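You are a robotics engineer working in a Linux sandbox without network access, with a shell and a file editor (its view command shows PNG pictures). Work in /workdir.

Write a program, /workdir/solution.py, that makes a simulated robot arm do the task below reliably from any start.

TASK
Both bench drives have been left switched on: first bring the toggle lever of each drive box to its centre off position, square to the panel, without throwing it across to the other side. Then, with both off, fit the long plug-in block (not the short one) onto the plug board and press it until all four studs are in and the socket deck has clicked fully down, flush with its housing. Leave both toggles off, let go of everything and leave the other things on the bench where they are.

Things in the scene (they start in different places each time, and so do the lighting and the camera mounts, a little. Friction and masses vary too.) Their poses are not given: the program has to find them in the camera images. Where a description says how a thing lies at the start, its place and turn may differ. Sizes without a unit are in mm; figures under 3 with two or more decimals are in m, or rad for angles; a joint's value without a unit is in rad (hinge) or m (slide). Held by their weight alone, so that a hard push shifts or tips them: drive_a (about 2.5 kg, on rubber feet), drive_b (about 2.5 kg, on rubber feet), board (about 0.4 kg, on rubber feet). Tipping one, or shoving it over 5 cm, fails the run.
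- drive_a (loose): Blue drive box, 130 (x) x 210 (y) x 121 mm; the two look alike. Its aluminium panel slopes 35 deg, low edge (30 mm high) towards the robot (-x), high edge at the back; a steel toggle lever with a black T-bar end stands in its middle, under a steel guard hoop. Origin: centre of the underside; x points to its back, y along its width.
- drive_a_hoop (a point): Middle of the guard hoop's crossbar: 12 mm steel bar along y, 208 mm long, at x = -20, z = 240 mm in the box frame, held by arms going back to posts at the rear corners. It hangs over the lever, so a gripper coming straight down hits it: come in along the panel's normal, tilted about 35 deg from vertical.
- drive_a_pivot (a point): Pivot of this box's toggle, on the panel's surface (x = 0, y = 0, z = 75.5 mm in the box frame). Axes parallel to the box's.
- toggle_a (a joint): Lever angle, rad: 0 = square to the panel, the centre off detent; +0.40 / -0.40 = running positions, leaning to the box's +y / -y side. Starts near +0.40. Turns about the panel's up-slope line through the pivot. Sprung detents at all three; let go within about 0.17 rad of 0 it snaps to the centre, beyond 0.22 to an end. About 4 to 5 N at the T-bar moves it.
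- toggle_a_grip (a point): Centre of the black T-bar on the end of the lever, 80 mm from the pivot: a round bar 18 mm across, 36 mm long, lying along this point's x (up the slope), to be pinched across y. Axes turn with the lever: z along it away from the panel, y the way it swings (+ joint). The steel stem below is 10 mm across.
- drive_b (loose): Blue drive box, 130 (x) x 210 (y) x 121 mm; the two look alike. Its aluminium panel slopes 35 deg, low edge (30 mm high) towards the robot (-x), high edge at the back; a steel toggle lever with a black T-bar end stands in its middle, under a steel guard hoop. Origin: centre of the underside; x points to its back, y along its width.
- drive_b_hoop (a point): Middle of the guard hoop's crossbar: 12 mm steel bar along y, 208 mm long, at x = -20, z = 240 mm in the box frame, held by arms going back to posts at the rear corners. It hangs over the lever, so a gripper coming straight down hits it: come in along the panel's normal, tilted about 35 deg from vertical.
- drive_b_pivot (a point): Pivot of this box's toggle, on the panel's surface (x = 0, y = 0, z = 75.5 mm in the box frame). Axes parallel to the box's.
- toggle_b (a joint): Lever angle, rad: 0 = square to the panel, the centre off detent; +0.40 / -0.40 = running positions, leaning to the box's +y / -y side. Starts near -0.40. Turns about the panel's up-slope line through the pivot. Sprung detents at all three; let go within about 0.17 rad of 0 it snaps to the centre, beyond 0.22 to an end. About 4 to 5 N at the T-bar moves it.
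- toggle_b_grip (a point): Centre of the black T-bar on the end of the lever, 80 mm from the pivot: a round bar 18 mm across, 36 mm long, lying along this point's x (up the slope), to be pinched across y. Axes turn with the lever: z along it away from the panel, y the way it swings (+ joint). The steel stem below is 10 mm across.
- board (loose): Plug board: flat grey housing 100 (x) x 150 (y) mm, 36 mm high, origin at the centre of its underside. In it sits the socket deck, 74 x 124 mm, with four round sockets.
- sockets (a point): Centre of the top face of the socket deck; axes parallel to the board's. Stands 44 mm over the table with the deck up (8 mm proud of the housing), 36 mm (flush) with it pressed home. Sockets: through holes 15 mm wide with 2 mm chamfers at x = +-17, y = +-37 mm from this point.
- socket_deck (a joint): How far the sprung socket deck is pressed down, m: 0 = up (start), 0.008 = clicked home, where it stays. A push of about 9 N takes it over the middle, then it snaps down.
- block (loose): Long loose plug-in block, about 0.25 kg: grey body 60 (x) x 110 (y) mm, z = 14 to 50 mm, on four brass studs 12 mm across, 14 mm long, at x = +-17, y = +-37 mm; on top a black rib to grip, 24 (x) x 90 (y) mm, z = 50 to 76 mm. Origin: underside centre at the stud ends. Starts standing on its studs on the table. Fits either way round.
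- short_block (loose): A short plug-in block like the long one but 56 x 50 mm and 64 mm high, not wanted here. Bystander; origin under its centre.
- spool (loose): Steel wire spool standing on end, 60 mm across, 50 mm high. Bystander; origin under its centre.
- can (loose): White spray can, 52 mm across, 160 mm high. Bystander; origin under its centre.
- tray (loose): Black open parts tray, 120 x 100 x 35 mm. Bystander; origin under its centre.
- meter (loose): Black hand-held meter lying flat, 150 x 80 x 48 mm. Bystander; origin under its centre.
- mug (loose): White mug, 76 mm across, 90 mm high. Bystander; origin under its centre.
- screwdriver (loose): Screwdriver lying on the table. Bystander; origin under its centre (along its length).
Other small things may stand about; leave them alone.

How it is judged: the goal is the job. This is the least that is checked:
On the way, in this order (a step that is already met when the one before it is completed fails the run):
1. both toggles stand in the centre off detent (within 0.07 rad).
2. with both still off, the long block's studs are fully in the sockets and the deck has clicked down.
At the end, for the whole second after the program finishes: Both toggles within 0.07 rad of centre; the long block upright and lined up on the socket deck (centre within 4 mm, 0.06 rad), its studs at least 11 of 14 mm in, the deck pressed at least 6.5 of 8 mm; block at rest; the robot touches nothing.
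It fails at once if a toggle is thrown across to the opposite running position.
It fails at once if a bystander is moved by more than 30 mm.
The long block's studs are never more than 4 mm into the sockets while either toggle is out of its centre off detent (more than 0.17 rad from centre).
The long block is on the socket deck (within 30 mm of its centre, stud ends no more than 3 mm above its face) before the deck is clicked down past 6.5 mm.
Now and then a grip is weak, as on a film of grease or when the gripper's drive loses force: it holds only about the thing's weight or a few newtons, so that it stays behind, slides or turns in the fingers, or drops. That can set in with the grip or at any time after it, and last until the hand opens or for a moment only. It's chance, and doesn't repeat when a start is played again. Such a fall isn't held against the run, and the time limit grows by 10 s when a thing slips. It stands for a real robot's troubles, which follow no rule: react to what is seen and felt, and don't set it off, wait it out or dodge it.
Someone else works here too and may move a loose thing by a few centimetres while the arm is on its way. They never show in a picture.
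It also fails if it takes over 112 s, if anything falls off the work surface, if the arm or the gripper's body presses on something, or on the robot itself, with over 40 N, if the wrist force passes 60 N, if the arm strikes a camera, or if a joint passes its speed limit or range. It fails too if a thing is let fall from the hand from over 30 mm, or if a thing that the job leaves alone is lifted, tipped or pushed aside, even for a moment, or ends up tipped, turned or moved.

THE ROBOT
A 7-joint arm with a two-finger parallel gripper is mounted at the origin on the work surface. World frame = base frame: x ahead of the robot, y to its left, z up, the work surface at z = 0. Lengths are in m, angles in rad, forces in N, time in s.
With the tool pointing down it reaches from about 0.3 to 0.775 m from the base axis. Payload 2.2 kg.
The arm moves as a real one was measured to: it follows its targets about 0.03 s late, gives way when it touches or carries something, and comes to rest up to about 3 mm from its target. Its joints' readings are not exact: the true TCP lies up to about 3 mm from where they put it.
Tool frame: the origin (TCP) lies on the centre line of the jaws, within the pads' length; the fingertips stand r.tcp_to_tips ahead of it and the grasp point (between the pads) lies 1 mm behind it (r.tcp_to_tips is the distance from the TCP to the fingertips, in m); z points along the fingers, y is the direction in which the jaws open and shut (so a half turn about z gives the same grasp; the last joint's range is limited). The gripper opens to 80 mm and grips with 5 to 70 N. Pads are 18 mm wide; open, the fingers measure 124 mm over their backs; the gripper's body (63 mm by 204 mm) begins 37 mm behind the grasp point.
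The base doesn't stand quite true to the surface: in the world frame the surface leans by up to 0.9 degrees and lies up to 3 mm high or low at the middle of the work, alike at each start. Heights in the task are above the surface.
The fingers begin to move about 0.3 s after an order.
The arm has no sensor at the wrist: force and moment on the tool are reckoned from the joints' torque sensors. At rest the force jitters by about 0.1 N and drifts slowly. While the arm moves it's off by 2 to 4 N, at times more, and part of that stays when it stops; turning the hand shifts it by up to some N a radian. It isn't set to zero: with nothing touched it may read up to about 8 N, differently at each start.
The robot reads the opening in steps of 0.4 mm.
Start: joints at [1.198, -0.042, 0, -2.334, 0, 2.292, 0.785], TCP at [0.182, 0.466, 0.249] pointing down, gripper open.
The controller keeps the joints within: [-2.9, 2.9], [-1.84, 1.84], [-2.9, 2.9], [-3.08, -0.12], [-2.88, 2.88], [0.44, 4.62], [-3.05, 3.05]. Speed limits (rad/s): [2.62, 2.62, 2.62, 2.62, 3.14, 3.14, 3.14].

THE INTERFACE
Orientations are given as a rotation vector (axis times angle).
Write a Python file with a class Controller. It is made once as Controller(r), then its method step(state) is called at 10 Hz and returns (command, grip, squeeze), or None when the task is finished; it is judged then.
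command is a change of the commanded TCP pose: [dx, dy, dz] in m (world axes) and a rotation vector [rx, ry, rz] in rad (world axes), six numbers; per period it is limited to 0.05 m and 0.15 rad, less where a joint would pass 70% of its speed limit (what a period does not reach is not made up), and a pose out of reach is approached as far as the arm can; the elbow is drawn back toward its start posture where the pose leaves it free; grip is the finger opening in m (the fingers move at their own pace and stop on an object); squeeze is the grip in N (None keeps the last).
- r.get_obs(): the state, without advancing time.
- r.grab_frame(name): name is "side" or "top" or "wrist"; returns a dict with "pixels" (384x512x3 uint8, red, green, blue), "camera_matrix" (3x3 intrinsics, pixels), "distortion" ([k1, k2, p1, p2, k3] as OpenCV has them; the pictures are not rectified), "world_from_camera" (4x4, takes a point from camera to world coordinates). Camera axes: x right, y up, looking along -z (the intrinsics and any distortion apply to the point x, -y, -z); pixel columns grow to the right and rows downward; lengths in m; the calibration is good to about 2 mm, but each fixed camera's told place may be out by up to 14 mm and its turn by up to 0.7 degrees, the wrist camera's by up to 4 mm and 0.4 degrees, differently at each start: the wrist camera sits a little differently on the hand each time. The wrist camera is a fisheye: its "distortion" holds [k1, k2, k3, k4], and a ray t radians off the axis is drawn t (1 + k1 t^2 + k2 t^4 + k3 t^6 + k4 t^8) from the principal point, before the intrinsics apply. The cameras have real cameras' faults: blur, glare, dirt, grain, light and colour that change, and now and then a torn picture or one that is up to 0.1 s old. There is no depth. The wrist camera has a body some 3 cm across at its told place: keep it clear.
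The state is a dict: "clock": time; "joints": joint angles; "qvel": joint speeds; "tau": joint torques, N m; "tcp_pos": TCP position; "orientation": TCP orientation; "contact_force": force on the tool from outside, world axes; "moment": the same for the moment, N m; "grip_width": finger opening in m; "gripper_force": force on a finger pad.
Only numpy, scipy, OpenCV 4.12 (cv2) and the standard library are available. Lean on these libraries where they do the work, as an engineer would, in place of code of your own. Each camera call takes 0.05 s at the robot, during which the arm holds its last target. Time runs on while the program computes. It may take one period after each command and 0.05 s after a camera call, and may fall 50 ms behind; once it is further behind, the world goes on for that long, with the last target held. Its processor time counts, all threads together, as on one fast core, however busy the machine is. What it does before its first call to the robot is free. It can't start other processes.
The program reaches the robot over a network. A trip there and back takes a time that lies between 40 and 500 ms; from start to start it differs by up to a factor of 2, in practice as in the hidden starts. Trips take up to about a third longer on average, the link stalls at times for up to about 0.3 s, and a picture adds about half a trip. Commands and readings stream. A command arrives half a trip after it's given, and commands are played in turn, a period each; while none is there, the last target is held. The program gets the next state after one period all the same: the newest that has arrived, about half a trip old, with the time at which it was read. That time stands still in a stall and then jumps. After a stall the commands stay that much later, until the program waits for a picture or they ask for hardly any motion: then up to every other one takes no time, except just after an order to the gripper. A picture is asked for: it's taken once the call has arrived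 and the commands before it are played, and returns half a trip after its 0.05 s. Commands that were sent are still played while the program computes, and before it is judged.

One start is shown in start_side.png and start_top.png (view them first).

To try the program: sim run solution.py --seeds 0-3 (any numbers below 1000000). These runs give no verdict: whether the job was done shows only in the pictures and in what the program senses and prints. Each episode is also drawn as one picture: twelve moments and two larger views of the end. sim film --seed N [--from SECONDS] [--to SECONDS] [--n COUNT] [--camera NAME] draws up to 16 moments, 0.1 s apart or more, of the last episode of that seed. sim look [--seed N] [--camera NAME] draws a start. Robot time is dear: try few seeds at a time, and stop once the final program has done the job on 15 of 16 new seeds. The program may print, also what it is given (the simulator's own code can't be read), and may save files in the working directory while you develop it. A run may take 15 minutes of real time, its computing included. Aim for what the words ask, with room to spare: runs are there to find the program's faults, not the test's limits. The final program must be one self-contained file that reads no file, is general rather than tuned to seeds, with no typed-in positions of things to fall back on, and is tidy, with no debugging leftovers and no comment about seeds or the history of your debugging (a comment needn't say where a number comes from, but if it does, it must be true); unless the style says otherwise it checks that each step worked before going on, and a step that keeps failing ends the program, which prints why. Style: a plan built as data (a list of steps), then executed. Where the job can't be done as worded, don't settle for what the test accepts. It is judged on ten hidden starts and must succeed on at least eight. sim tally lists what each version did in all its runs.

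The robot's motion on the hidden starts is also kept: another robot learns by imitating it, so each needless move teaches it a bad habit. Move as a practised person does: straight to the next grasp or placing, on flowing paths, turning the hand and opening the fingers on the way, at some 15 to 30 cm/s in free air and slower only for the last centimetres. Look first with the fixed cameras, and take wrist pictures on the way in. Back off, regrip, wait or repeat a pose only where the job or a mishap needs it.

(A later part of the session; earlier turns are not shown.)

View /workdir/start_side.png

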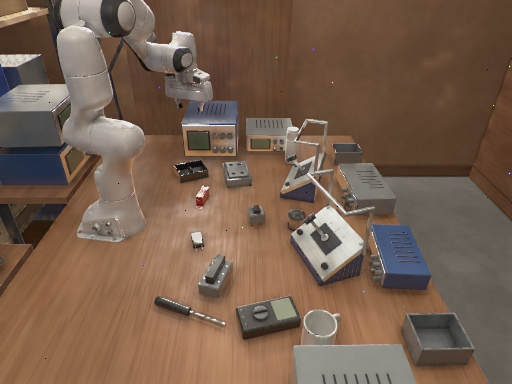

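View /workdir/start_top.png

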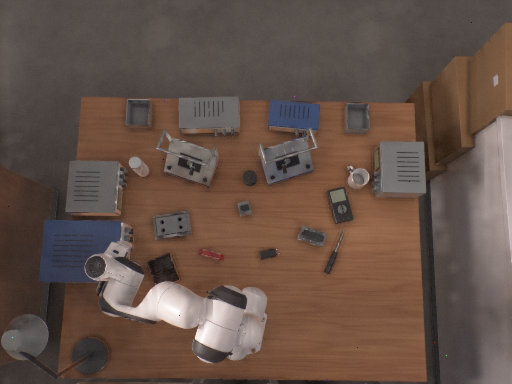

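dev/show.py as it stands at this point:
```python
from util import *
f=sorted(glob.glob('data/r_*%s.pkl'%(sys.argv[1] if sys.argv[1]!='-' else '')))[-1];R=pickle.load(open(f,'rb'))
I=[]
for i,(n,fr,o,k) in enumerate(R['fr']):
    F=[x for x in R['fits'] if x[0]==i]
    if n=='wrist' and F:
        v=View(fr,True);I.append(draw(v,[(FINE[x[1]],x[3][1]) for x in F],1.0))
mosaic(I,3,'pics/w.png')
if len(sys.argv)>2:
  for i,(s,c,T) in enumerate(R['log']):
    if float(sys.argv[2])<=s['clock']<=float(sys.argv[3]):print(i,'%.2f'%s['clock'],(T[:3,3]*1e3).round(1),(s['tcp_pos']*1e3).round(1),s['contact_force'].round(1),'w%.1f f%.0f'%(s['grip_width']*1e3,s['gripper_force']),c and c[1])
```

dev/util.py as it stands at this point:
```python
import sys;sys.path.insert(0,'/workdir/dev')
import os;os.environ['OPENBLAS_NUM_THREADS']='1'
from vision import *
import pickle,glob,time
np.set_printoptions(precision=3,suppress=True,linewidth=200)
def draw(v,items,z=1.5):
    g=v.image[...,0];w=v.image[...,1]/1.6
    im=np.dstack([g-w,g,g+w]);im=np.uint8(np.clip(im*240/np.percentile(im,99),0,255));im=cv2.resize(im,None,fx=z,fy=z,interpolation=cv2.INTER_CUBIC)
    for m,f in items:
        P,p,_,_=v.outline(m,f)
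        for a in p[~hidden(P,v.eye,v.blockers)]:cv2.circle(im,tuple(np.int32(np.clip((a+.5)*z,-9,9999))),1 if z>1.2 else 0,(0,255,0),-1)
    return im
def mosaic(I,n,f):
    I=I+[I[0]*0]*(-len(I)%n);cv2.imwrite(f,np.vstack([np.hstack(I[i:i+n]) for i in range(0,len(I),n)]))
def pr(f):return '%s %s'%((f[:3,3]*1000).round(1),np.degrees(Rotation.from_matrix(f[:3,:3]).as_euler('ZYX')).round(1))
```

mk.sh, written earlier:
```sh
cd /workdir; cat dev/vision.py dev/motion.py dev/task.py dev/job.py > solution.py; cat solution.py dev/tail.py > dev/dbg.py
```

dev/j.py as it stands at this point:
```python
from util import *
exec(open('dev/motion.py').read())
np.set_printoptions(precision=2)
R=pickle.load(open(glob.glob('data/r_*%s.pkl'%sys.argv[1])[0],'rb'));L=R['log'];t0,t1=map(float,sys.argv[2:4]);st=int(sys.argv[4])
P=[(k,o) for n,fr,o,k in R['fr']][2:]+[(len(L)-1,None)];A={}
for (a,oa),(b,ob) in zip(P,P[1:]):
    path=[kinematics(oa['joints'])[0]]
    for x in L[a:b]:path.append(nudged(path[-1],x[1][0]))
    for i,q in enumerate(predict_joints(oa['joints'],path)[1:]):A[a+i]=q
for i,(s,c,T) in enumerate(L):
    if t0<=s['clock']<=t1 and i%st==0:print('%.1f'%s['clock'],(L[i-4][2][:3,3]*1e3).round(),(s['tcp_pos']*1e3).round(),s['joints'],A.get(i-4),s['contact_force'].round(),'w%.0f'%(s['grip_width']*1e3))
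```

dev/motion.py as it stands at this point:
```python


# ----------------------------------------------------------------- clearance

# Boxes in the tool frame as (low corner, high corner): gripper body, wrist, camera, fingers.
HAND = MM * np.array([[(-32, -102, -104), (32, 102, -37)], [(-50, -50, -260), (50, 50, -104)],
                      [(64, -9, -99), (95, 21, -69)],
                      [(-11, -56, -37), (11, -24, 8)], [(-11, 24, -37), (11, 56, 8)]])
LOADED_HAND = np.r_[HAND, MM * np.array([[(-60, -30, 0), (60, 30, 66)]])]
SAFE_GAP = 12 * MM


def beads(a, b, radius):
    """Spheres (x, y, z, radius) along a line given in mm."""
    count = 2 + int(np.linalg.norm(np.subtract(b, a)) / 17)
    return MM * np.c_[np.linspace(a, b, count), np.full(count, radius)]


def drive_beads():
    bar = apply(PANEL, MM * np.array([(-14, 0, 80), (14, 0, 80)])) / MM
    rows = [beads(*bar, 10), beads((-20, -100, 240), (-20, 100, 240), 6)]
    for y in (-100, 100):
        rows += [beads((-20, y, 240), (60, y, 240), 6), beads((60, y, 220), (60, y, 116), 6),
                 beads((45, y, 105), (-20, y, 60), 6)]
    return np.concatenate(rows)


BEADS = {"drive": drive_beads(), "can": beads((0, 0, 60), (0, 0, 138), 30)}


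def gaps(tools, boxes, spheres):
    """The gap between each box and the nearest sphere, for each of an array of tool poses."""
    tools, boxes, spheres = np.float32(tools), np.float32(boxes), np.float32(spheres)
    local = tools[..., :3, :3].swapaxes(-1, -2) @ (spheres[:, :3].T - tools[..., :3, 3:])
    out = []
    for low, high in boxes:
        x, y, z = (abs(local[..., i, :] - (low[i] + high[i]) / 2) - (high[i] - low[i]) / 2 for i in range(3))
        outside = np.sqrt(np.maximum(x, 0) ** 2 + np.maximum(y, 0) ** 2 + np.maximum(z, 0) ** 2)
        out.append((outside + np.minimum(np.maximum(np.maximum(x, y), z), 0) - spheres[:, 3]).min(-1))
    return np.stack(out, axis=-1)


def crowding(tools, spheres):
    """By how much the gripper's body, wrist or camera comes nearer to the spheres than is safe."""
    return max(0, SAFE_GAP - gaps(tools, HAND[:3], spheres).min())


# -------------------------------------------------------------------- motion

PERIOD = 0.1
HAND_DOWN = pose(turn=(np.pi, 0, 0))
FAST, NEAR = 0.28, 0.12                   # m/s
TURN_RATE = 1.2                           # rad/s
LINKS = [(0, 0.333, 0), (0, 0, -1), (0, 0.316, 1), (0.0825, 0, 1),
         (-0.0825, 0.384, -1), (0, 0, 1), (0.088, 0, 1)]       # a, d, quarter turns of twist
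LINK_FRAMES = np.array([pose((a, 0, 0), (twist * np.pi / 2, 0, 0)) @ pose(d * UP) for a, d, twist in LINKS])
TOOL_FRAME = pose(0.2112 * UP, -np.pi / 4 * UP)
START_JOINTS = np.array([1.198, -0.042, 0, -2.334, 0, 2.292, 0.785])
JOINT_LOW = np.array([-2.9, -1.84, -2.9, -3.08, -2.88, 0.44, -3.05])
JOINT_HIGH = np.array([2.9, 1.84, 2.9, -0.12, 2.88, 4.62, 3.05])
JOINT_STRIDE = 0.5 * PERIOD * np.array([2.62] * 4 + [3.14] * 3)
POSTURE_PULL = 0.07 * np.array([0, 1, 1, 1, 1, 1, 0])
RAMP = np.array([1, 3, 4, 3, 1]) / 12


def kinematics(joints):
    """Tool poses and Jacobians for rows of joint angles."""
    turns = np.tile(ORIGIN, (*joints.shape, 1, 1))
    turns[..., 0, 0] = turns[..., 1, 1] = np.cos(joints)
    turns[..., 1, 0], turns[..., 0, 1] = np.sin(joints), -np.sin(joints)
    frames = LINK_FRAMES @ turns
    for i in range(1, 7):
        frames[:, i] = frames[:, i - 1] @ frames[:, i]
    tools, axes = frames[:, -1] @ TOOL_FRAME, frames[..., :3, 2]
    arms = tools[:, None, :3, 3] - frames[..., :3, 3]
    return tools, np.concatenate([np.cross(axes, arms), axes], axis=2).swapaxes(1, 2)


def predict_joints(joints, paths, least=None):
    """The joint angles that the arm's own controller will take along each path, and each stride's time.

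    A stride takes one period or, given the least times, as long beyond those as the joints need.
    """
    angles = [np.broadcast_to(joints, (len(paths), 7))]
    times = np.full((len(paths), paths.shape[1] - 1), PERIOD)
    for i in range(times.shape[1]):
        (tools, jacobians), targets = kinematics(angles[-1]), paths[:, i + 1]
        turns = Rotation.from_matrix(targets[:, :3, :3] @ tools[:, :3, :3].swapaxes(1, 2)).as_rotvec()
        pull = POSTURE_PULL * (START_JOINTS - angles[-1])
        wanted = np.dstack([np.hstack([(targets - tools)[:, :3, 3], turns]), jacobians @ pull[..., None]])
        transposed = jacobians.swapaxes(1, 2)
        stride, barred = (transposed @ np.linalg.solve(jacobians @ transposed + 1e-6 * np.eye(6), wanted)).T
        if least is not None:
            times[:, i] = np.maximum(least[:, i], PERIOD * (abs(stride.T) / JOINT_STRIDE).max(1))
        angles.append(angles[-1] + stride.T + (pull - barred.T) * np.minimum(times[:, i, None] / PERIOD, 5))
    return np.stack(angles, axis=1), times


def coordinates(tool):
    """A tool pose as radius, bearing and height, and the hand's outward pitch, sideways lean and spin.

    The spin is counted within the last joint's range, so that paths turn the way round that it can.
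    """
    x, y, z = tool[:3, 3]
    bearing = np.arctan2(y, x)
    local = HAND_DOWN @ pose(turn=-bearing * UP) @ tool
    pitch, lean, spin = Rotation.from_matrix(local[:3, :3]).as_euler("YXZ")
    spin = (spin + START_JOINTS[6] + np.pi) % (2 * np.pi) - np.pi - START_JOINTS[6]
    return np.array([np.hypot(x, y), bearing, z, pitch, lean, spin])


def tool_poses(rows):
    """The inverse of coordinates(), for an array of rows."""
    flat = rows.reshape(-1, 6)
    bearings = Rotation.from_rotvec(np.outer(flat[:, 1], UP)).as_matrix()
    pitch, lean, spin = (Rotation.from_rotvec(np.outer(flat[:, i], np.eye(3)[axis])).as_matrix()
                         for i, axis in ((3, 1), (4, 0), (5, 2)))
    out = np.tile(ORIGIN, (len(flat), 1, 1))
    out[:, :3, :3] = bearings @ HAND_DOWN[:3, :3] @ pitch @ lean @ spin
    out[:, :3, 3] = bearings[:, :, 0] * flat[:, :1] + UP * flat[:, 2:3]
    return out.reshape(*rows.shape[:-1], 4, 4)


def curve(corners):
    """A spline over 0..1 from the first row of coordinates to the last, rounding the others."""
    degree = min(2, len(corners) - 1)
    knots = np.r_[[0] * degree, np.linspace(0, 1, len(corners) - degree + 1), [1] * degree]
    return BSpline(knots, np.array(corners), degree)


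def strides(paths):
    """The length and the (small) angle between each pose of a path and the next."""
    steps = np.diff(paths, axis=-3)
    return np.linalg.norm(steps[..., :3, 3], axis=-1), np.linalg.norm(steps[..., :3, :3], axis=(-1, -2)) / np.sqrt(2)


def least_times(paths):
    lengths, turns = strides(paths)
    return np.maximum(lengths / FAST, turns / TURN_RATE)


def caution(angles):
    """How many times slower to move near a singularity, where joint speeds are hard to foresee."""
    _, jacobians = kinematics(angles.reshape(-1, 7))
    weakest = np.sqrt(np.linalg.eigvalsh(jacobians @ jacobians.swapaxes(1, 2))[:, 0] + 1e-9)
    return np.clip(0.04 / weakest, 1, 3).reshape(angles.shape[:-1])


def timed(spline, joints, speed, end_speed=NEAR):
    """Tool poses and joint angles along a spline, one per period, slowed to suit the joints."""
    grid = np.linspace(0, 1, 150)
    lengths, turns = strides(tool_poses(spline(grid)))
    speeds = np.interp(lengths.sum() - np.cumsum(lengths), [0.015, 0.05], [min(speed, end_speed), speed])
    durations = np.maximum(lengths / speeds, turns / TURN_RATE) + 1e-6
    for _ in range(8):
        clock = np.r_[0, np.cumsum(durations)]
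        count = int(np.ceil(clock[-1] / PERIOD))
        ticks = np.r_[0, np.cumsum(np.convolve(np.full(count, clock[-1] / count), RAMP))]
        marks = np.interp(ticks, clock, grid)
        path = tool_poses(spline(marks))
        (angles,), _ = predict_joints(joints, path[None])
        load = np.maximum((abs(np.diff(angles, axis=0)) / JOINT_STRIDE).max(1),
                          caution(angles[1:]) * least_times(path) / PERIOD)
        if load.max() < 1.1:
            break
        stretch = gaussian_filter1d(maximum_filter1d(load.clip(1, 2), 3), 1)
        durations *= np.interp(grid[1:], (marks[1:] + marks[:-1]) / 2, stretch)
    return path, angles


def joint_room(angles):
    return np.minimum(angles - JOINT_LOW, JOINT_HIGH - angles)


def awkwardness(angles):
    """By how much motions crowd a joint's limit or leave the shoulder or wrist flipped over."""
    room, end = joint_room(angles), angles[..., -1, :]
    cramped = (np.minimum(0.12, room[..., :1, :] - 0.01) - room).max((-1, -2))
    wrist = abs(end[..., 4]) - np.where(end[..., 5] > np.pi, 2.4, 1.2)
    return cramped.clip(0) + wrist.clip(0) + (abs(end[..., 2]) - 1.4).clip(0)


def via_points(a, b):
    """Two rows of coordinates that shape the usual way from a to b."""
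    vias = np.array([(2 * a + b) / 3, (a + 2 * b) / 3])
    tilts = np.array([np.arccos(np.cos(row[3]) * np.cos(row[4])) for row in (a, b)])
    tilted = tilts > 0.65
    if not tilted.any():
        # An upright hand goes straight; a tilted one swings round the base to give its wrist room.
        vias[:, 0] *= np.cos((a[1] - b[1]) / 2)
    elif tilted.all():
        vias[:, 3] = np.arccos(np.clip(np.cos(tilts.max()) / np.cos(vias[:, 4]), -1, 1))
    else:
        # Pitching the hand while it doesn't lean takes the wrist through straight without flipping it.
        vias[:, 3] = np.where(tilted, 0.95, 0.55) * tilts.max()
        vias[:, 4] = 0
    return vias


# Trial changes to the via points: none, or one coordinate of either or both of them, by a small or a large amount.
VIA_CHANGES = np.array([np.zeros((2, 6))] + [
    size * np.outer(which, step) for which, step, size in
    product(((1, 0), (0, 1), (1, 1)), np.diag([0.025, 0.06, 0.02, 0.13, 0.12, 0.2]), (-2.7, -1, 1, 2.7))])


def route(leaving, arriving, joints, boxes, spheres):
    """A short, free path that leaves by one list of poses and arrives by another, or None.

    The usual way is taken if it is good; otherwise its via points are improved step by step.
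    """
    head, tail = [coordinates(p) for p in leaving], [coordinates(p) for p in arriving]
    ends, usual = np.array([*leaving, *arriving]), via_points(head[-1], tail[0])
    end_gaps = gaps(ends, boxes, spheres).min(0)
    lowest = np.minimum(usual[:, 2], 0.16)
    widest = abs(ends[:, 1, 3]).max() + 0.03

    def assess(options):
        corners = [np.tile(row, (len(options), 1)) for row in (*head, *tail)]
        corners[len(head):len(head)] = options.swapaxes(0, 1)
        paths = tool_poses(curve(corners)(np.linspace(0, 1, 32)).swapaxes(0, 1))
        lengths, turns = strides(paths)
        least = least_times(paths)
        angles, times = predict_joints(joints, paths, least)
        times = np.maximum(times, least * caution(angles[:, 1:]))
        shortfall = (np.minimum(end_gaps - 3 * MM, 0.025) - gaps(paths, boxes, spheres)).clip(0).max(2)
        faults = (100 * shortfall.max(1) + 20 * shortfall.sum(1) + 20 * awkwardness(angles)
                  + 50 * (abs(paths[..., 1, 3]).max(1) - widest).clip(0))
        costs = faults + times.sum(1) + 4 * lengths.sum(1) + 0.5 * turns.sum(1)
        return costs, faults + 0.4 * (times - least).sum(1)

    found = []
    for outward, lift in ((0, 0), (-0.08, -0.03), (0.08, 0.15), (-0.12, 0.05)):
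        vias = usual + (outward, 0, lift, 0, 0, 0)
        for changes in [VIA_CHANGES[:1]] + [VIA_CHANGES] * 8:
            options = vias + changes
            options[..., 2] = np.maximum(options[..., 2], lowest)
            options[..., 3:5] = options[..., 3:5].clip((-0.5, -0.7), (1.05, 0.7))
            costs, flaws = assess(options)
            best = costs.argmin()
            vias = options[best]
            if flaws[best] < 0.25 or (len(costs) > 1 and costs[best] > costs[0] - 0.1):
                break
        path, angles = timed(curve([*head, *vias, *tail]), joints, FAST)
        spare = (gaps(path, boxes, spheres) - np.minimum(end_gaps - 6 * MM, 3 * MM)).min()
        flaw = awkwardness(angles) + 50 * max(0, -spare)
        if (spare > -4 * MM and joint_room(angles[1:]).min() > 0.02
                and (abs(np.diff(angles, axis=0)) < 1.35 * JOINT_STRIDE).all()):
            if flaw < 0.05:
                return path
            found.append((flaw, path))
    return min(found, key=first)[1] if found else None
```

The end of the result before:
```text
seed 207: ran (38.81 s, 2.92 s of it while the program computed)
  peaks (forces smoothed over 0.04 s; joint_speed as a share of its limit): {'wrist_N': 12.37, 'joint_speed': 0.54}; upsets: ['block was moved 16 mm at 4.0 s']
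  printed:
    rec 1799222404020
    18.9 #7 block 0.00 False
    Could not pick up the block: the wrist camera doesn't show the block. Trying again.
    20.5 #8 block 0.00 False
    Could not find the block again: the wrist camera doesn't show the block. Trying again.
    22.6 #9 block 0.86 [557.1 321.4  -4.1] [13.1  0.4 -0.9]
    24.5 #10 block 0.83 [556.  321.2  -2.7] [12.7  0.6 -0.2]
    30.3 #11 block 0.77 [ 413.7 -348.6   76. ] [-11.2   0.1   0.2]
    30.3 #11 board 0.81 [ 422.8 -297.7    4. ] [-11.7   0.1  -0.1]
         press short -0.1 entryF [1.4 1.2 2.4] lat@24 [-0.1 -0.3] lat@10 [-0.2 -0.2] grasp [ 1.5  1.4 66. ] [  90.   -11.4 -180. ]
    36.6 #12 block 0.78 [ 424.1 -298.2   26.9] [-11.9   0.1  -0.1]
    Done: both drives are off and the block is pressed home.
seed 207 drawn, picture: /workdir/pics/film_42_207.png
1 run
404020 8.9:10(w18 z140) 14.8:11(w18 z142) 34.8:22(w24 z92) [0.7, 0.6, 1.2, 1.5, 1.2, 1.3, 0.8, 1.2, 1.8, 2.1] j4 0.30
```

```bash
cd /workdir && python3 dev/show.py 404020 33.6 35.9 | cut -c1-200; sim run solution.py --seeds 300-307
```

```text
250 33.64 [ 424.4 -296.8   99.8] [ 424.7 -296.8  110.8] [-0.4 -0.7 -1.5] w23.7 f60 0.0
251 33.74 [ 424.4 -296.8   98.7] [ 424.8 -296.6  110.1] [-0.2 -1.3 -1.4] w23.7 f60 0.0
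252 33.84 [ 424.4 -296.8   96.7] [ 424.7 -296.6  107.7] [ 0.  -1.2 -1.4] w23.7 f60 0.0
253 33.93 [ 424.4 -296.8   94.7] [ 424.6 -296.7  105.9] [ 0.7 -1.9 -0.5] w23.7 f60 0.0
254 34.05 [ 424.4 -296.8   92.7] [ 424.7 -296.7  104.9] [-0.  -1.7 -0.1] w23.7 f60 0.0
255 34.11 [ 424.4 -296.8   90.9] [ 424.7 -296.6  103.9] [-0.5 -2.1 -0.3] w23.7 f60 0.0
256 34.23 [ 424.4 -296.8   89.8] [ 424.5 -296.6  101. ] [-0.1 -1.5 -0.8] w23.7 f60 0.0
257 34.34 [ 424.4 -296.8   88.7] [ 424.7 -296.7   99.9] [-0.3 -1.3  1. ] w23.7 f60 0.0
258 34.42 [ 424.4 -296.8   87.6] [ 424.7 -296.6   99.7] [-0.5 -1.1  2.7] w23.7 f60 0.0
259 34.52 [ 424.4 -296.8   86.5] [ 424.7 -296.6   98.7] [-0.9 -1.   4.8] w23.7 f60 0.0
260 34.62 [ 424.4 -296.8   85.4] [ 424.7 -296.6   97.9] [-1.2 -0.5  6.8] w23.7 f60 0.0
261 34.70 [ 424.4 -296.8   84.3] [ 424.6 -296.6   96.4] [-0.6 -1.3  3.1] w23.7 f60 0.0
262 34.81 [ 424.4 -296.8   84.9] [ 424.6 -296.6   91.9] [-7.1  1.9 21.6] w23.7 f60 0.048
263 34.92 [ 424.5 -296.8   86.8] [ 425.2 -296.9   92.2] [-1.1 -1.   5.5] w23.7 f60 0.048
264 35.05 [ 424.5 -296.7   89.4] [ 425.2 -296.8   92.1] [-1.1 -0.5  7. ] w23.7 f60 0.048
265 35.14 [ 424.6 -296.7   91.3] [ 425.2 -296.8   92.1] [-1.5 -0.3  9.6] w23.7 f60 0.048
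266 35.24 [ 424.6 -296.6   91.9] [ 425.2 -296.8   92. ] [-1.7 -0.2 11.9] w23.7 f60 0.048
267 35.32 [ 424.6 -296.6   91.9] [ 425.3 -296.8   91.9] [-2.2 -0.  13.6] w23.7 f60 0.048
268 35.41 [ 424.6 -296.6   91.9] [ 425.3 -296.8   92. ] [-1.9  0.  12.6] w23.7 f60 0.048
269 35.52 [ 424.6 -296.6   91.9] [ 425.3 -296.9   92. ] [-2.   0.4 10.8] w23.7 f60 0.048
270 35.62 [ 424.6 -296.6   91.9] [ 425.3 -297.    92.2] [-1.9 -0.3  5.8] w23.7 f25 0.048
271 35.74 [ 424.6 -296.9   93.2] [ 425.5 -297.    92.3] [-0.1 -1.2  0.9] w32.8 f0 0.048
272 35.83 [ 424.3 -297.9   98.4] [ 425.7 -297.    92.6] [-0.3 -1.1  0.5] w41.9 f0 0.048
seed 300: ran (16.63 s, 5.88 s of it while the program computed)
  peaks (forces smoothed over 0.04 s; joint_speed as a share of its limit): {'wrist_N': 13.95, 'joint_speed': 0.73}
  printed:
    Could not switch off the farther drive: there is no free way there. Trying again.
    Could not switch off the farther drive: there is no free way there. Trying again.
    Could not switch off the farther drive: there is no free way there. Trying again.
    Giving up: could not switch off the farther drive: there is no free way there.
seed 301: ran (34.18 s, 1.85 s of it while the program computed)
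  peaks (forces smoothed over 0.04 s; joint_speed as a share of its limit): {'wrist_N': 24.44, 'joint_speed': 0.48}; upsets: ['block was moved 23 mm at 5.3 s']
  printed:
    Done: both drives are off and the block is pressed home.
seed 302: ran (26.57 s, 2.48 s of it while the program computed)
  peaks (forces smoothed over 0.04 s; joint_speed as a share of its limit): {'wrist_N': 12.12, 'joint_speed': 0.53}; upsets: ['block was moved 35 mm at 12.5 s']
  printed:
    Could not plug in the block: the block slipped out of the fingers. Trying again.
    Could not pick up the block: there is no free way there. Trying again.
    Could not pick up the block: there is no free way there. Trying again.
    Could not pick up the block: there is no free way there. Trying again.
    Giving up: could not pick up the block: there is no free way there.
seed 303: ran (34.78 s, 2.15 s of it while the program computed)
  peaks (forces smoothed over 0.04 s; joint_speed as a share of its limit): {'wrist_N': 24.96, 'joint_speed': 0.46}
  printed:
    Done: both drives are off and the block is pressed home.
seed 304: ran (32.67 s, 1.93 s of it while the program computed)
  peaks (forces smoothed over 0.04 s; joint_speed as a share of its limit): {'wrist_N': 23.83, 'joint_speed': 0.49}
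  printed:
    Done: both drives are off and the block is pressed home.
seed 305: ran (35.02 s, 2.02 s of it while the program computed)
  peaks (forces smoothed over 0.04 s; joint_speed as a share of its limit): {'wrist_N': 23.42, 'joint_speed': 0.59}; upsets: ['block was moved 32 mm at 4.2 s']
  printed:
    Done: both drives are off and the block is pressed home.
seed 306: ran (33.59 s, 1.86 s of it while the program computed)
  peaks (forces smoothed over 0.04 s; joint_speed as a share of its limit): {'wrist_N': 12.93, 'joint_speed': 0.54}; upsets: ['block was moved 31 mm at 5.2 s']
  printed:
    Done: both drives are off and the block is pressed home.
seed 307: ran (32.02 s, 2.09 s of it while the program computed)
  peaks (forces smoothed over 0.04 s; joint_speed as a share of its limit): {'wrist_N': 23.1, 'joint_speed': 0.53}
  printed:
    Done: both drives are off and the block is pressed home.
seed 300 drawn, picture: /workdir/pics/film_50_300.png
seed 301 drawn, picture: /workdir/pics/film_50_301.png
seed 302 drawn, picture: /workdir/pics/film_50_302.png
seed 303 drawn, picture: /workdir/pics/film_50_303.png
seed 304 drawn, picture: /workdir/pics/film_50_304.png
seed 305 drawn, picture: /workdir/pics/film_50_305.png
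seed 306 drawn, picture: /workdir/pics/film_50_306.png
seed 307 drawn, picture: /workdir/pics/film_50_307.png
8 run
```

```bash
cd /workdir && cat >> dev/tail.py <<'E'

_rt=route
def route(*a):
    r=_rt(*a)
    if r is None:pickle.dump(a,open('/workdir/data/n_%d.pkl'%(time.time()*1000),'wb'))
    return r
_tv=Job.travel
def _t(s,*a,**k):
    if 'things' not in _REC:_REC['things']=dict(s.things);print({n:_pr(f) for n,f in s.things.items()})
    return _tv(s,*a,**k)
Job.travel=_t
E
sh mk.sh; cp pics/film_50_302.png pics/a302.png; sim run dev/dbg.py --seeds 300,302; ls data/n_*
```

View /workdir/pics/film_50_300.png

View /workdir/pics/film_50_302.png

```text
seed 300: ran (13.63 s, 2.91 s of it while the program computed)
  peaks (forces smoothed over 0.04 s; joint_speed as a share of its limit): {'wrist_N': 13.99, 'joint_speed': 0.73}
  printed:
    rec 1799222705223
    {'nearer drive': '[621.5 151.5   0. ] [-15.5   0.    0. ]', 'farther drive': '[ 633.5 -253.5    0. ] [-30.4   0.    0. ]', 'board': '[400. 160.   0.] [-4.7  0.   0. ]', 'block': '[ 296.5 -303.5    0. ] [-83.5   0.    0. ]', 'can': '[537. 472.   0.] [-3.4  0.   0. ]'}
    6.0 #3 drive 0.59 [617.6 155.2  -5.9] [-15.3   0.4  -0.4]
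         lever 0.76 -0.400
    9.5 #4 drive 0.61 [616.1 155.5  -4.9] [-14.4   0.7  -0.2]
         lever 0.73 0.048
    Could not switch off the farther drive: there is no free way there. Trying again.
    Could not switch off the farther drive: there is no free way there. Trying again.
    Could not switch off the farther drive: there is no free way there. Trying again.
    Giving up: could not switch off the farther drive: there is no free way there.
seed 302: ran (26.12 s, 2.09 s of it while the program computed)
  peaks (forces smoothed over 0.04 s; joint_speed as a share of its limit): {'wrist_N': 11.72, 'joint_speed': 0.54}; upsets: ['block was moved 35 mm at 12.7 s']
  printed:
    rec 1799222705041
    {'nearer drive': '[656.5 208.5   0. ] [2.9 0.  0. ]', 'farther drive': '[ 643.5 -222.     0. ] [10.9  0.   0. ]', 'board': '[425. 220.   0.] [-11.1   0.    0. ]', 'block': '[ 451.5 -228.5    0. ] [-11.6   0.    0. ]', 'can': '[590.  448.5   0. ] [1.7 0.  0. ]'}
    6.3 #3 drive 0.68 [635.7 217.3  -7.1] [ 2.6  0.7 -0.4]
         lever 0.65 -0.388
    10.1 #4 drive 0.66 [634.9 217.4  -7.4] [ 2.4  0.9 -0.1]
         lever 0.68 0.036
    13.3 #5 drive 0.73 [ 621.5 -210.9   -1. ] [11.4  0.7  0. ]
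         lever 0.75 0.436
    17.2 #6 drive 0.69 [ 620.8 -211.5    0.1] [11.1  0.9  0. ]
         lever 0.58 0.024
    20.4 #7 block 0.81 [ 402.9 -209.8    2.9] [-12.9  -0.1  -0.1]
    Could not plug in the block: the block slipped out of the fingers. Trying again.
    Could not pick up the block: there is no free way there. Trying again.
    Could not pick up the block: there is no free way there. Trying again.
    Could not pick up the block: there is no free way there. Trying again.
    Giving up: could not pick up the block: there is no free way there.
seed 300 drawn, picture: /workdir/pics/film_52_300.png
seed 302 drawn, picture: /workdir/pics/film_52_302.png
2 run
data/n_1799222727928.pkl
data/n_1799222730061.pkl
data/n_1799222732123.pkl
data/n_1799222734803.pkl
data/n_1799222775630.pkl
data/n_1799222775972.pkl
data/n_1799222776332.pkl
data/n_1799222776685.pkl
```

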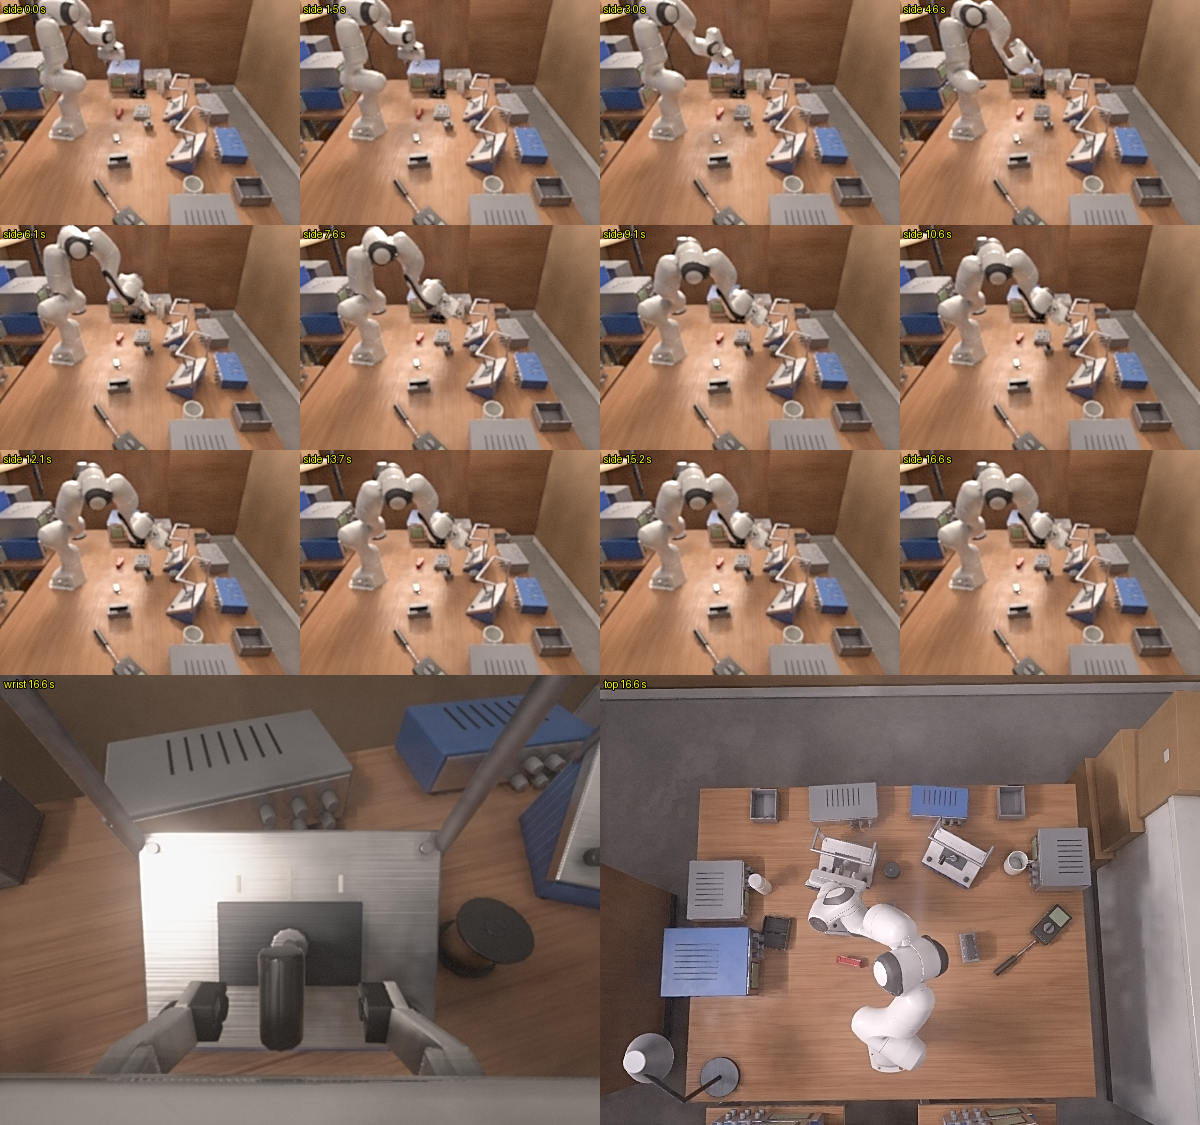

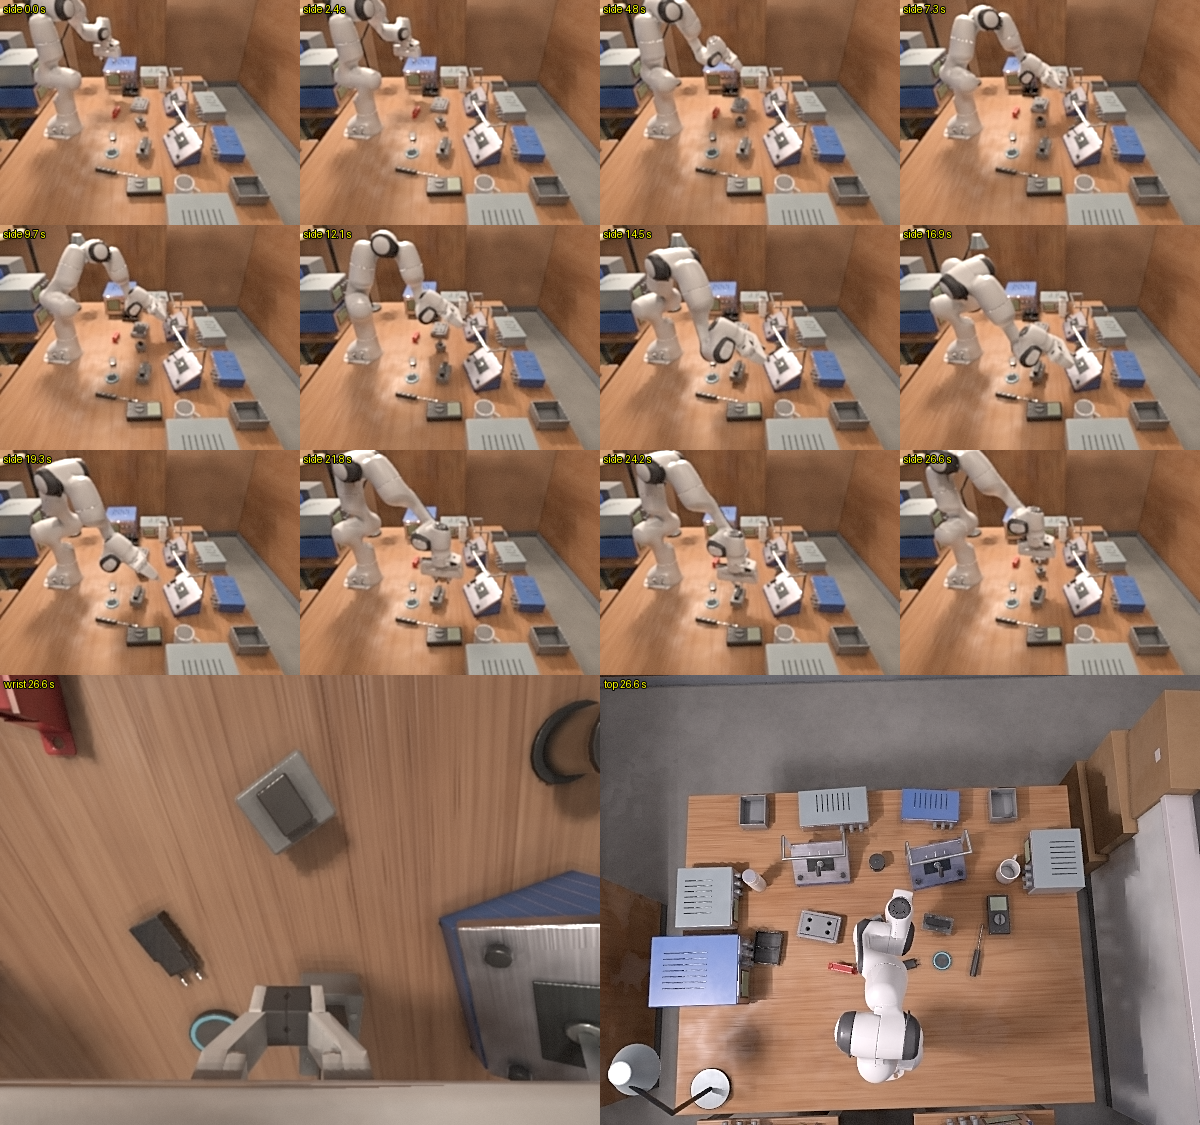

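```bash
cd /workdir && cat dev/j.py; python3 dev/j.py 705223 2 10 3; cat > dev/u.py <<'E'
from util import *
src=open('dev/motion.py').read().replace("        if (spare >","        print(outward,lift,vias,len(path),spare,flaw,joint_room(angles).min(0),(abs(np.diff(angles,axis=0))/JOINT_STRIDE).max(0),(abs(np.diff(angles,axis=0))/JOINT_STRIDE).max(1).argmax(),angles[-1])\n        if (spare >")
exec(src)
for f in sys.argv[1:]:
    a=pickle.load(open(f,'rb'));print(a[2],[coordinates(p) for p in a[0]+a[1]]);print(route(*a) is not None)
E
python3 dev/u.py data/n_1799222727928.pkl data/n_1799222775630.pkl
```

```text
from util import *
exec(open('dev/motion.py').read())
np.set_printoptions(precision=2)
R=pickle.load(open(glob.glob('data/r_*%s.pkl'%sys.argv[1])[0],'rb'));L=R['log'];t0,t1=map(float,sys.argv[2:4]);st=int(sys.argv[4])
P=[(k,o) for n,fr,o,k in R['fr']][2:]+[(len(L)-1,None)];A={}
for (a,oa),(b,ob) in zip(P,P[1:]):
    path=[kinematics(oa['joints'])[0]]
    for x in L[a:b]:path.append(nudged(path[-1],x[1][0]))
    for i,q in enumerate(predict_joints(oa['joints'],path)[1:]):A[a+i]=q
for i,(s,c,T) in enumerate(L):
    if t0<=s['clock']<=t1 and i%st==0:print('%.1f'%s['clock'],(L[i-4][2][:3,3]*1e3).round(),(s['tcp_pos']*1e3).round(),s['joints'],A.get(i-4),s['contact_force'].round(),'w%.0f'%(s['grip_width']*1e3))
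[-0.611  0.599  0.984 -2.27  -2.11   2.267  3.007] [array([ 0.595,  0.289,  0.132,  0.802, -0.426,  0.371]), array([ 0.547,  0.345,  0.18 ,  0.783, -0.464,  0.414]), array([ 0.576, -0.353,  0.185,  0.882, -0.138,  0.112])]
0 0 [[ 0.489 -0.05   0.182  0.224 -0.031  0.313]
 [ 0.498 -0.282  0.184  0.514  0.078  0.213]] 33 0.0094065685 0.03208852370224791 [2.235 1.241 1.916 0.41  0.77  0.814 0.001] [0.766 0.862 0.754 0.354 1.088 0.827 1.056] 12 [-0.355  0.362  0.156 -2.518  0.47   3.806  0.567]
-0.08 -0.03 [[ 0.526  0.112  0.16   0.354  0.173  0.313]
 [ 0.511 -0.12   0.16   0.735  0.198  0.213]] 34 0.009394428 0.037469771692153715 [ 1.845  1.241  1.916  0.416  0.77   0.832 -0.004] [0.748 0.76  0.915 0.311 1.    1.017 1.076] 11 [-0.2    0.355 -0.017 -2.528  0.404  3.787  0.663]
0.08 0.15 [[ 0.611  0.112  0.332  0.575 -0.235  0.313]
 [ 0.646 -0.12   0.314  0.865  0.198  0.213]] 33 0.009390416 0.03430426100481055 [ 2.064  1.241  1.916  0.558  0.77   0.821 -0.001] [0.828 0.846 0.817 0.245 1.063 0.679 1.09 ] 17 [-0.296  0.358  0.09  -2.522  0.445  3.799  0.604]
-0.12 0.05 [[ 0.504  0.112  0.178  0.484 -0.355  0.313]
 [ 0.513 -0.12   0.18   0.605  0.114  0.213]] 26 0.009395475 1.4580388182943955 [ 1.79   1.241  1.916  0.577  0.414  1.446 -0.159] [0.594 0.917 0.527 0.421 1.037 0.713 0.96 ] 13 [-1.102  0.274  0.703 -2.276 -2.466  2.823  3.209]
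False
[-0.524  0.033  0.091 -2.575 -0.008  2.612 -0.992] [array([ 0.406, -0.155,  0.16 ,  0.002, -0.001, -1.512]), array([ 0.454, -0.479,  0.151,  0.003, -0.002, -1.825])]
0 0 [[ 0.417 -0.263  0.157  0.002 -0.001 -1.616]
 [ 0.432 -0.371  0.154  0.002 -0.001 -1.72 ]] 14 0.067503616 0.0 [2.376 1.7   2.686 0.324 2.835 2.002 2.014] [1.008 1.32  0.902 1.385 0.197 0.149 1.448] 0 [-0.485  0.036  0.006 -2.554 -0.004  2.593 -1.036]
-0.08 -0.03 [[ 0.337 -0.263  0.157  0.002 -0.001 -1.616]
 [ 0.352 -0.371  0.154  0.002 -0.001 -1.72 ]] 16 0.068407215 0.0 [2.376 1.565 2.686 0.181 2.817 1.986 2.013] [1.008 1.326 0.902 1.393 0.209 0.147 1.447] 0 [-0.471  0.036 -0.008 -2.554 -0.003  2.593 -1.037]
0.08 0.15 [[ 0.497 -0.263  0.307  0.002 -0.001 -1.616]
 [ 0.512 -0.371  0.304  0.002 -0.001 -1.72 ]] 22 0.04373575 0.0 [2.376 1.684 2.686 0.324 2.834 1.714 2.013] [1.01  1.326 0.904 1.381 0.206 0.443 1.45 ] 0 [-0.461  0.036 -0.018 -2.554 -0.002  2.593 -1.037]
-0.12 0.05 [[ 0.364 -0.263  0.207  0.002 -0.001 -1.616]
 [ 0.38  -0.371  0.204  0.002 -0.001 -1.72 ]] 16 0.068407215 0.0 [2.376 1.499 2.686 0.294 2.818 2.002 2.013] [1.008 1.329 0.902 1.39  0.212 0.309 1.447] 0 [-0.467  0.036 -0.012 -2.554 -0.002  2.593 -1.037]
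False
Traceback (most recent call last):
  File "/workdir/dev/j.py", line 7, in <module>
    path=[kinematics(oa['joints'])[0]]
          ~~~~~~~~~~^^^^^^^^^^^^^^
  File "<string>", line 73, in kinematics
ValueError: matmul: Input operand 1 has a mismatch in its core dimension 0, with gufunc signature (n?,k),(k,m?)->(n?,m?) (size 7 is different from 4)
```

```bash
cd /workdir && cat > dev/j.py <<'E'
from util import *
exec(open('dev/motion.py').read())
np.set_printoptions(precision=2)
R=pickle.load(open(glob.glob('data/r_*%s.pkl'%sys.argv[1])[0],'rb'));L=R['log'];t0,t1=map(float,sys.argv[2:4]);st=int(sys.argv[4])
P=[(k,o) for n,fr,o,k in R['fr']][2:]+[(len(L)-1,None)];A={}
for (a,oa),(b,ob) in zip(P,P[1:]):
    path=[kinematics(oa['joints'][None])[0][0]]
    for x in L[a:b]:path.append(nudged(path[-1],x[1][0]))
    for i,q in enumerate(predict_joints(oa['joints'],np.array(path)[None])[0][0,1:]):A[a+i]=q
for i,(s,c,T) in enumerate(L):
    if t0<=s['clock']<=t1 and i%st==0:print('%.1f'%s['clock'],(L[i-4][2][:3,3]*1e3).round(),(s['tcp_pos']*1e3).round(),s['joints'],A.get(i-4),s['contact_force'].round(),'w%.0f'%(s['grip_width']*1e3))
E
python3 dev/j.py 705223 2 10 2
```

```text
2.2 [192. 462. 247.] [200. 463. 247.] [ 1.18 -0.05 -0.02 -2.37  0.    2.38  0.81] [ 1.19 -0.05 -0.01 -2.36 -0.    2.35  0.8 ] [-4.  1.  2.] w77
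2.4 [233. 448. 241.] [247. 446. 241.] [ 1.12 -0.08 -0.06 -2.48 -0.    2.61  0.86] [ 1.14 -0.09 -0.05 -2.46 -0.01  2.56  0.84] [-3.  0.  0.] w59
2.5 [280. 427. 233.] [290. 423. 233.] [ 1.07 -0.08 -0.1  -2.57 -0.02  2.86  0.91] [ 1.08 -0.09 -0.09 -2.57 -0.02  2.82  0.9 ] [-3. -0. -0.] w58
2.8 [314. 408. 228.] [322. 404. 228.] [ 1.01 -0.06 -0.12 -2.63 -0.03  3.05  0.95] [ 1.03 -0.07 -0.12 -2.62 -0.04  3.02  0.95] [-3.  0. -2.] w58
3.0 [335. 395. 224.] [338. 394. 225.] [ 0.98 -0.04 -0.13 -2.65 -0.05  3.15  0.98] [ 0.99 -0.04 -0.13 -2.65 -0.05  3.15  0.98] [-4. -1. -1.] w58
3.2 [347. 386. 222.] [350. 385. 222.] [ 0.94 -0.02 -0.13 -2.67 -0.08  3.22  1.02] [ 0.95 -0.02 -0.13 -2.67 -0.06  3.22  1.  ] [-4. -0.  1.] w58
3.3 [352. 382. 221.] [353. 383. 222.] [ 0.9  -0.01 -0.1  -2.67 -0.13  3.24  1.07] [ 0.92 -0.01 -0.11 -2.67 -0.08  3.25  1.03] [-3. -0. -1.] w58
3.6 [355. 381. 221.] [354. 381. 221.] [ 0.71 -0.01  0.04 -2.67 -0.33  3.26  1.24] [ 0.85 -0.01 -0.05 -2.67 -0.13  3.26  1.07] [-5. -0. -1.] w58
3.8 [357. 379. 221.] [359. 376. 221.] [ 0.57  0.01  0.09 -2.62 -0.74  3.27  1.58] [ 0.64 -0.01  0.16 -2.68 -0.04  3.28  1.  ] [-4. -1. -1.] w58
4.0 [359. 377. 220.] [359. 377. 221.] [ 0.64  0.02 -0.02 -2.58 -0.98  3.27  1.8 ] [ 0.65 -0.    0.16 -2.68  0.    3.29  0.97] [-5. -0. -1.] w58
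4.2 [363. 374. 219.] [363. 373. 220.] [ 0.72  0.04 -0.13 -2.53 -1.28  3.28  2.08] [ 0.66  0.01  0.15 -2.68  0.02  3.31  0.96] [-3. -0. -2.] w58
4.4 [368. 371. 219.] [366. 370. 219.] [ 0.77  0.07 -0.2  -2.43 -1.67  3.28  2.49] [ 0.66  0.01  0.13 -2.69  0.03  3.34  0.96] [-3.  0. -1.] w58
4.6 [376. 364. 217.] [371. 367. 217.] [ 0.6   0.09 -0.01 -2.33 -2.08  3.28  2.93] [ 0.66  0.03  0.11 -2.69  0.03  3.39  0.97] [-4.  0. -1.] w58
4.8 [388. 354. 215.] [380. 359. 215.] [ 0.24  0.11  0.34 -2.32 -2.19  3.24  3.03] [ 0.66  0.05  0.09 -2.7   0.06  3.45  0.96] [-3. -0. -1.] w58
5.0 [402. 341. 212.] [390. 350. 212.] [-0.12  0.13  0.69 -2.34 -2.21  3.18  3.04] [ 0.68  0.08  0.06 -2.7   0.14  3.51  0.92] [-4.  0. -1.] w58
5.2 [421. 322. 209.] [410. 330. 208.] [-0.44  0.16  0.98 -2.37 -2.21  3.07  3.05] [ 0.72  0.12  0.02 -2.69  0.27  3.58  0.85] [-5. -0. -0.] w58
5.3 [445. 295. 204.] [431. 306. 204.] [-0.6   0.19  1.1  -2.39 -2.18  2.97  3.05] [ 0.78  0.17 -0.04 -2.66  0.48  3.65  0.77] [-5.  0. -2.] w58
5.5 [472. 259. 198.] [459. 270. 198.] [-0.67  0.19  1.14 -2.42 -2.09  2.83  3.05] [ 0.87  0.24 -0.12 -2.6   0.74  3.7   0.66] [-5.  1. -1.] w58
5.8 [498. 218. 191.] [487. 223. 191.] [-0.67  0.19  1.1  -2.44 -1.96  2.65  3.04] [ 0.96  0.34 -0.22 -2.49  1.04  3.74  0.53] [-4.  0. -1.] w58
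6.0 [512. 192. 187.] [497. 201. 187.] [-0.65  0.2   1.08 -2.44 -1.89  2.54  3.02] [ 1.    0.42 -0.29 -2.4   1.23  3.76  0.44] [-4.  2. -2.] w58
6.6 [517. 181. 185.] [502. 192. 185.] [-0.64  0.21  1.07 -2.44 -1.86  2.5   3.02] [ 1.02  0.45 -0.32 -2.36  1.31  3.76  0.39] [-5.  1. -1.] w58
6.8 [502. 191. 185.] [503. 191. 185.] [-0.64  0.21  1.06 -2.44 -1.86  2.5   3.02] [-0.6   0.2   1.02 -2.44 -1.86  2.51  3.02] [-5.  2. -1.] w58
7.0 [510. 181. 179.] [509. 180. 179.] [-0.66  0.25  1.07 -2.44 -1.91  2.46  3.03] [-0.53  0.21  0.93 -2.43 -1.91  2.51  3.06] [-5.  2. -1.] w58
7.2 [526. 165. 164.] [528. 162. 162.] [-0.72  0.39  1.09 -2.41 -2.02  2.37  3.04] [-0.46  0.27  0.82 -2.4  -1.99  2.49  3.1 ] [-5.  2. -1.] w58
7.4 [543. 154. 150.] [542. 153. 149.] [-0.71  0.47  1.05 -2.37 -2.08  2.34  3.04] [-0.4   0.33  0.73 -2.35 -2.05  2.48  3.13] [-5.  0. -1.] w58
7.6 [554. 149. 140.] [553. 149. 140.] [-0.69  0.52  1.02 -2.34 -2.11  2.32  3.04] [-0.34  0.36  0.66 -2.32 -2.08  2.48  3.15] [-5.  1. -2.] w58
7.8 [561. 146. 133.] [561. 145. 133.] [-0.68  0.55  0.99 -2.32 -2.14  2.31  3.03] [-0.29  0.39  0.59 -2.29 -2.1   2.49  3.16] [-5.  2. -0.] w58
8.0 [566. 144. 130.] [565. 144. 129.] [-0.67  0.57  0.98 -2.3  -2.15  2.31  3.03] [-0.24  0.39  0.54 -2.27 -2.1   2.51  3.17] [-5.  2. -0.] w49
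8.2 [566. 144. 129.] [566. 144. 129.] [-0.67  0.57  0.98 -2.3  -2.15  2.31  3.03] [-0.2   0.38  0.5  -2.27 -2.1   2.52  3.18] [-5.  2. -0.] w32
8.4 [566. 144. 129.] [566. 144. 129.] [-0.67  0.57  0.98 -2.3  -2.15  2.3   3.03] [-0.16  0.38  0.46 -2.27 -2.1   2.53  3.19] [-9.  1.  2.] w18
8.6 [566. 146. 130.] [566. 144. 129.] [-0.67  0.57  0.98 -2.3  -2.15  2.3   3.03] [-0.13  0.37  0.42 -2.26 -2.09  2.54  3.2 ] [-10.  -1.   3.] w18
8.8 [567. 152. 131.] [566. 148. 131.] [-0.66  0.57  0.98 -2.3  -2.14  2.29  3.02] [-0.08  0.37  0.39 -2.26 -2.07  2.54  3.19] [-13.  -6.   5.] w18
9.0 [569. 161. 132.] [567. 158. 133.] [-0.64  0.58  0.99 -2.29 -2.12  2.28  3.02] [-0.04  0.37  0.37 -2.24 -2.05  2.55  3.18] [-10.  -4.   2.] w18
9.2 [570. 167. 132.] [570. 170. 133.] [-0.61  0.6   0.99 -2.27 -2.11  2.27  3.01] [-0.    0.38  0.34 -2.23 -2.03  2.55  3.18] [-6.  2.  2.] w18
9.4 [570. 169. 133.] [570. 170. 133.] [-0.61  0.6   0.99 -2.27 -2.11  2.27  3.01] [ 0.03  0.38  0.31 -2.23 -2.02  2.55  3.18] [-6.  2.  2.] w18
```

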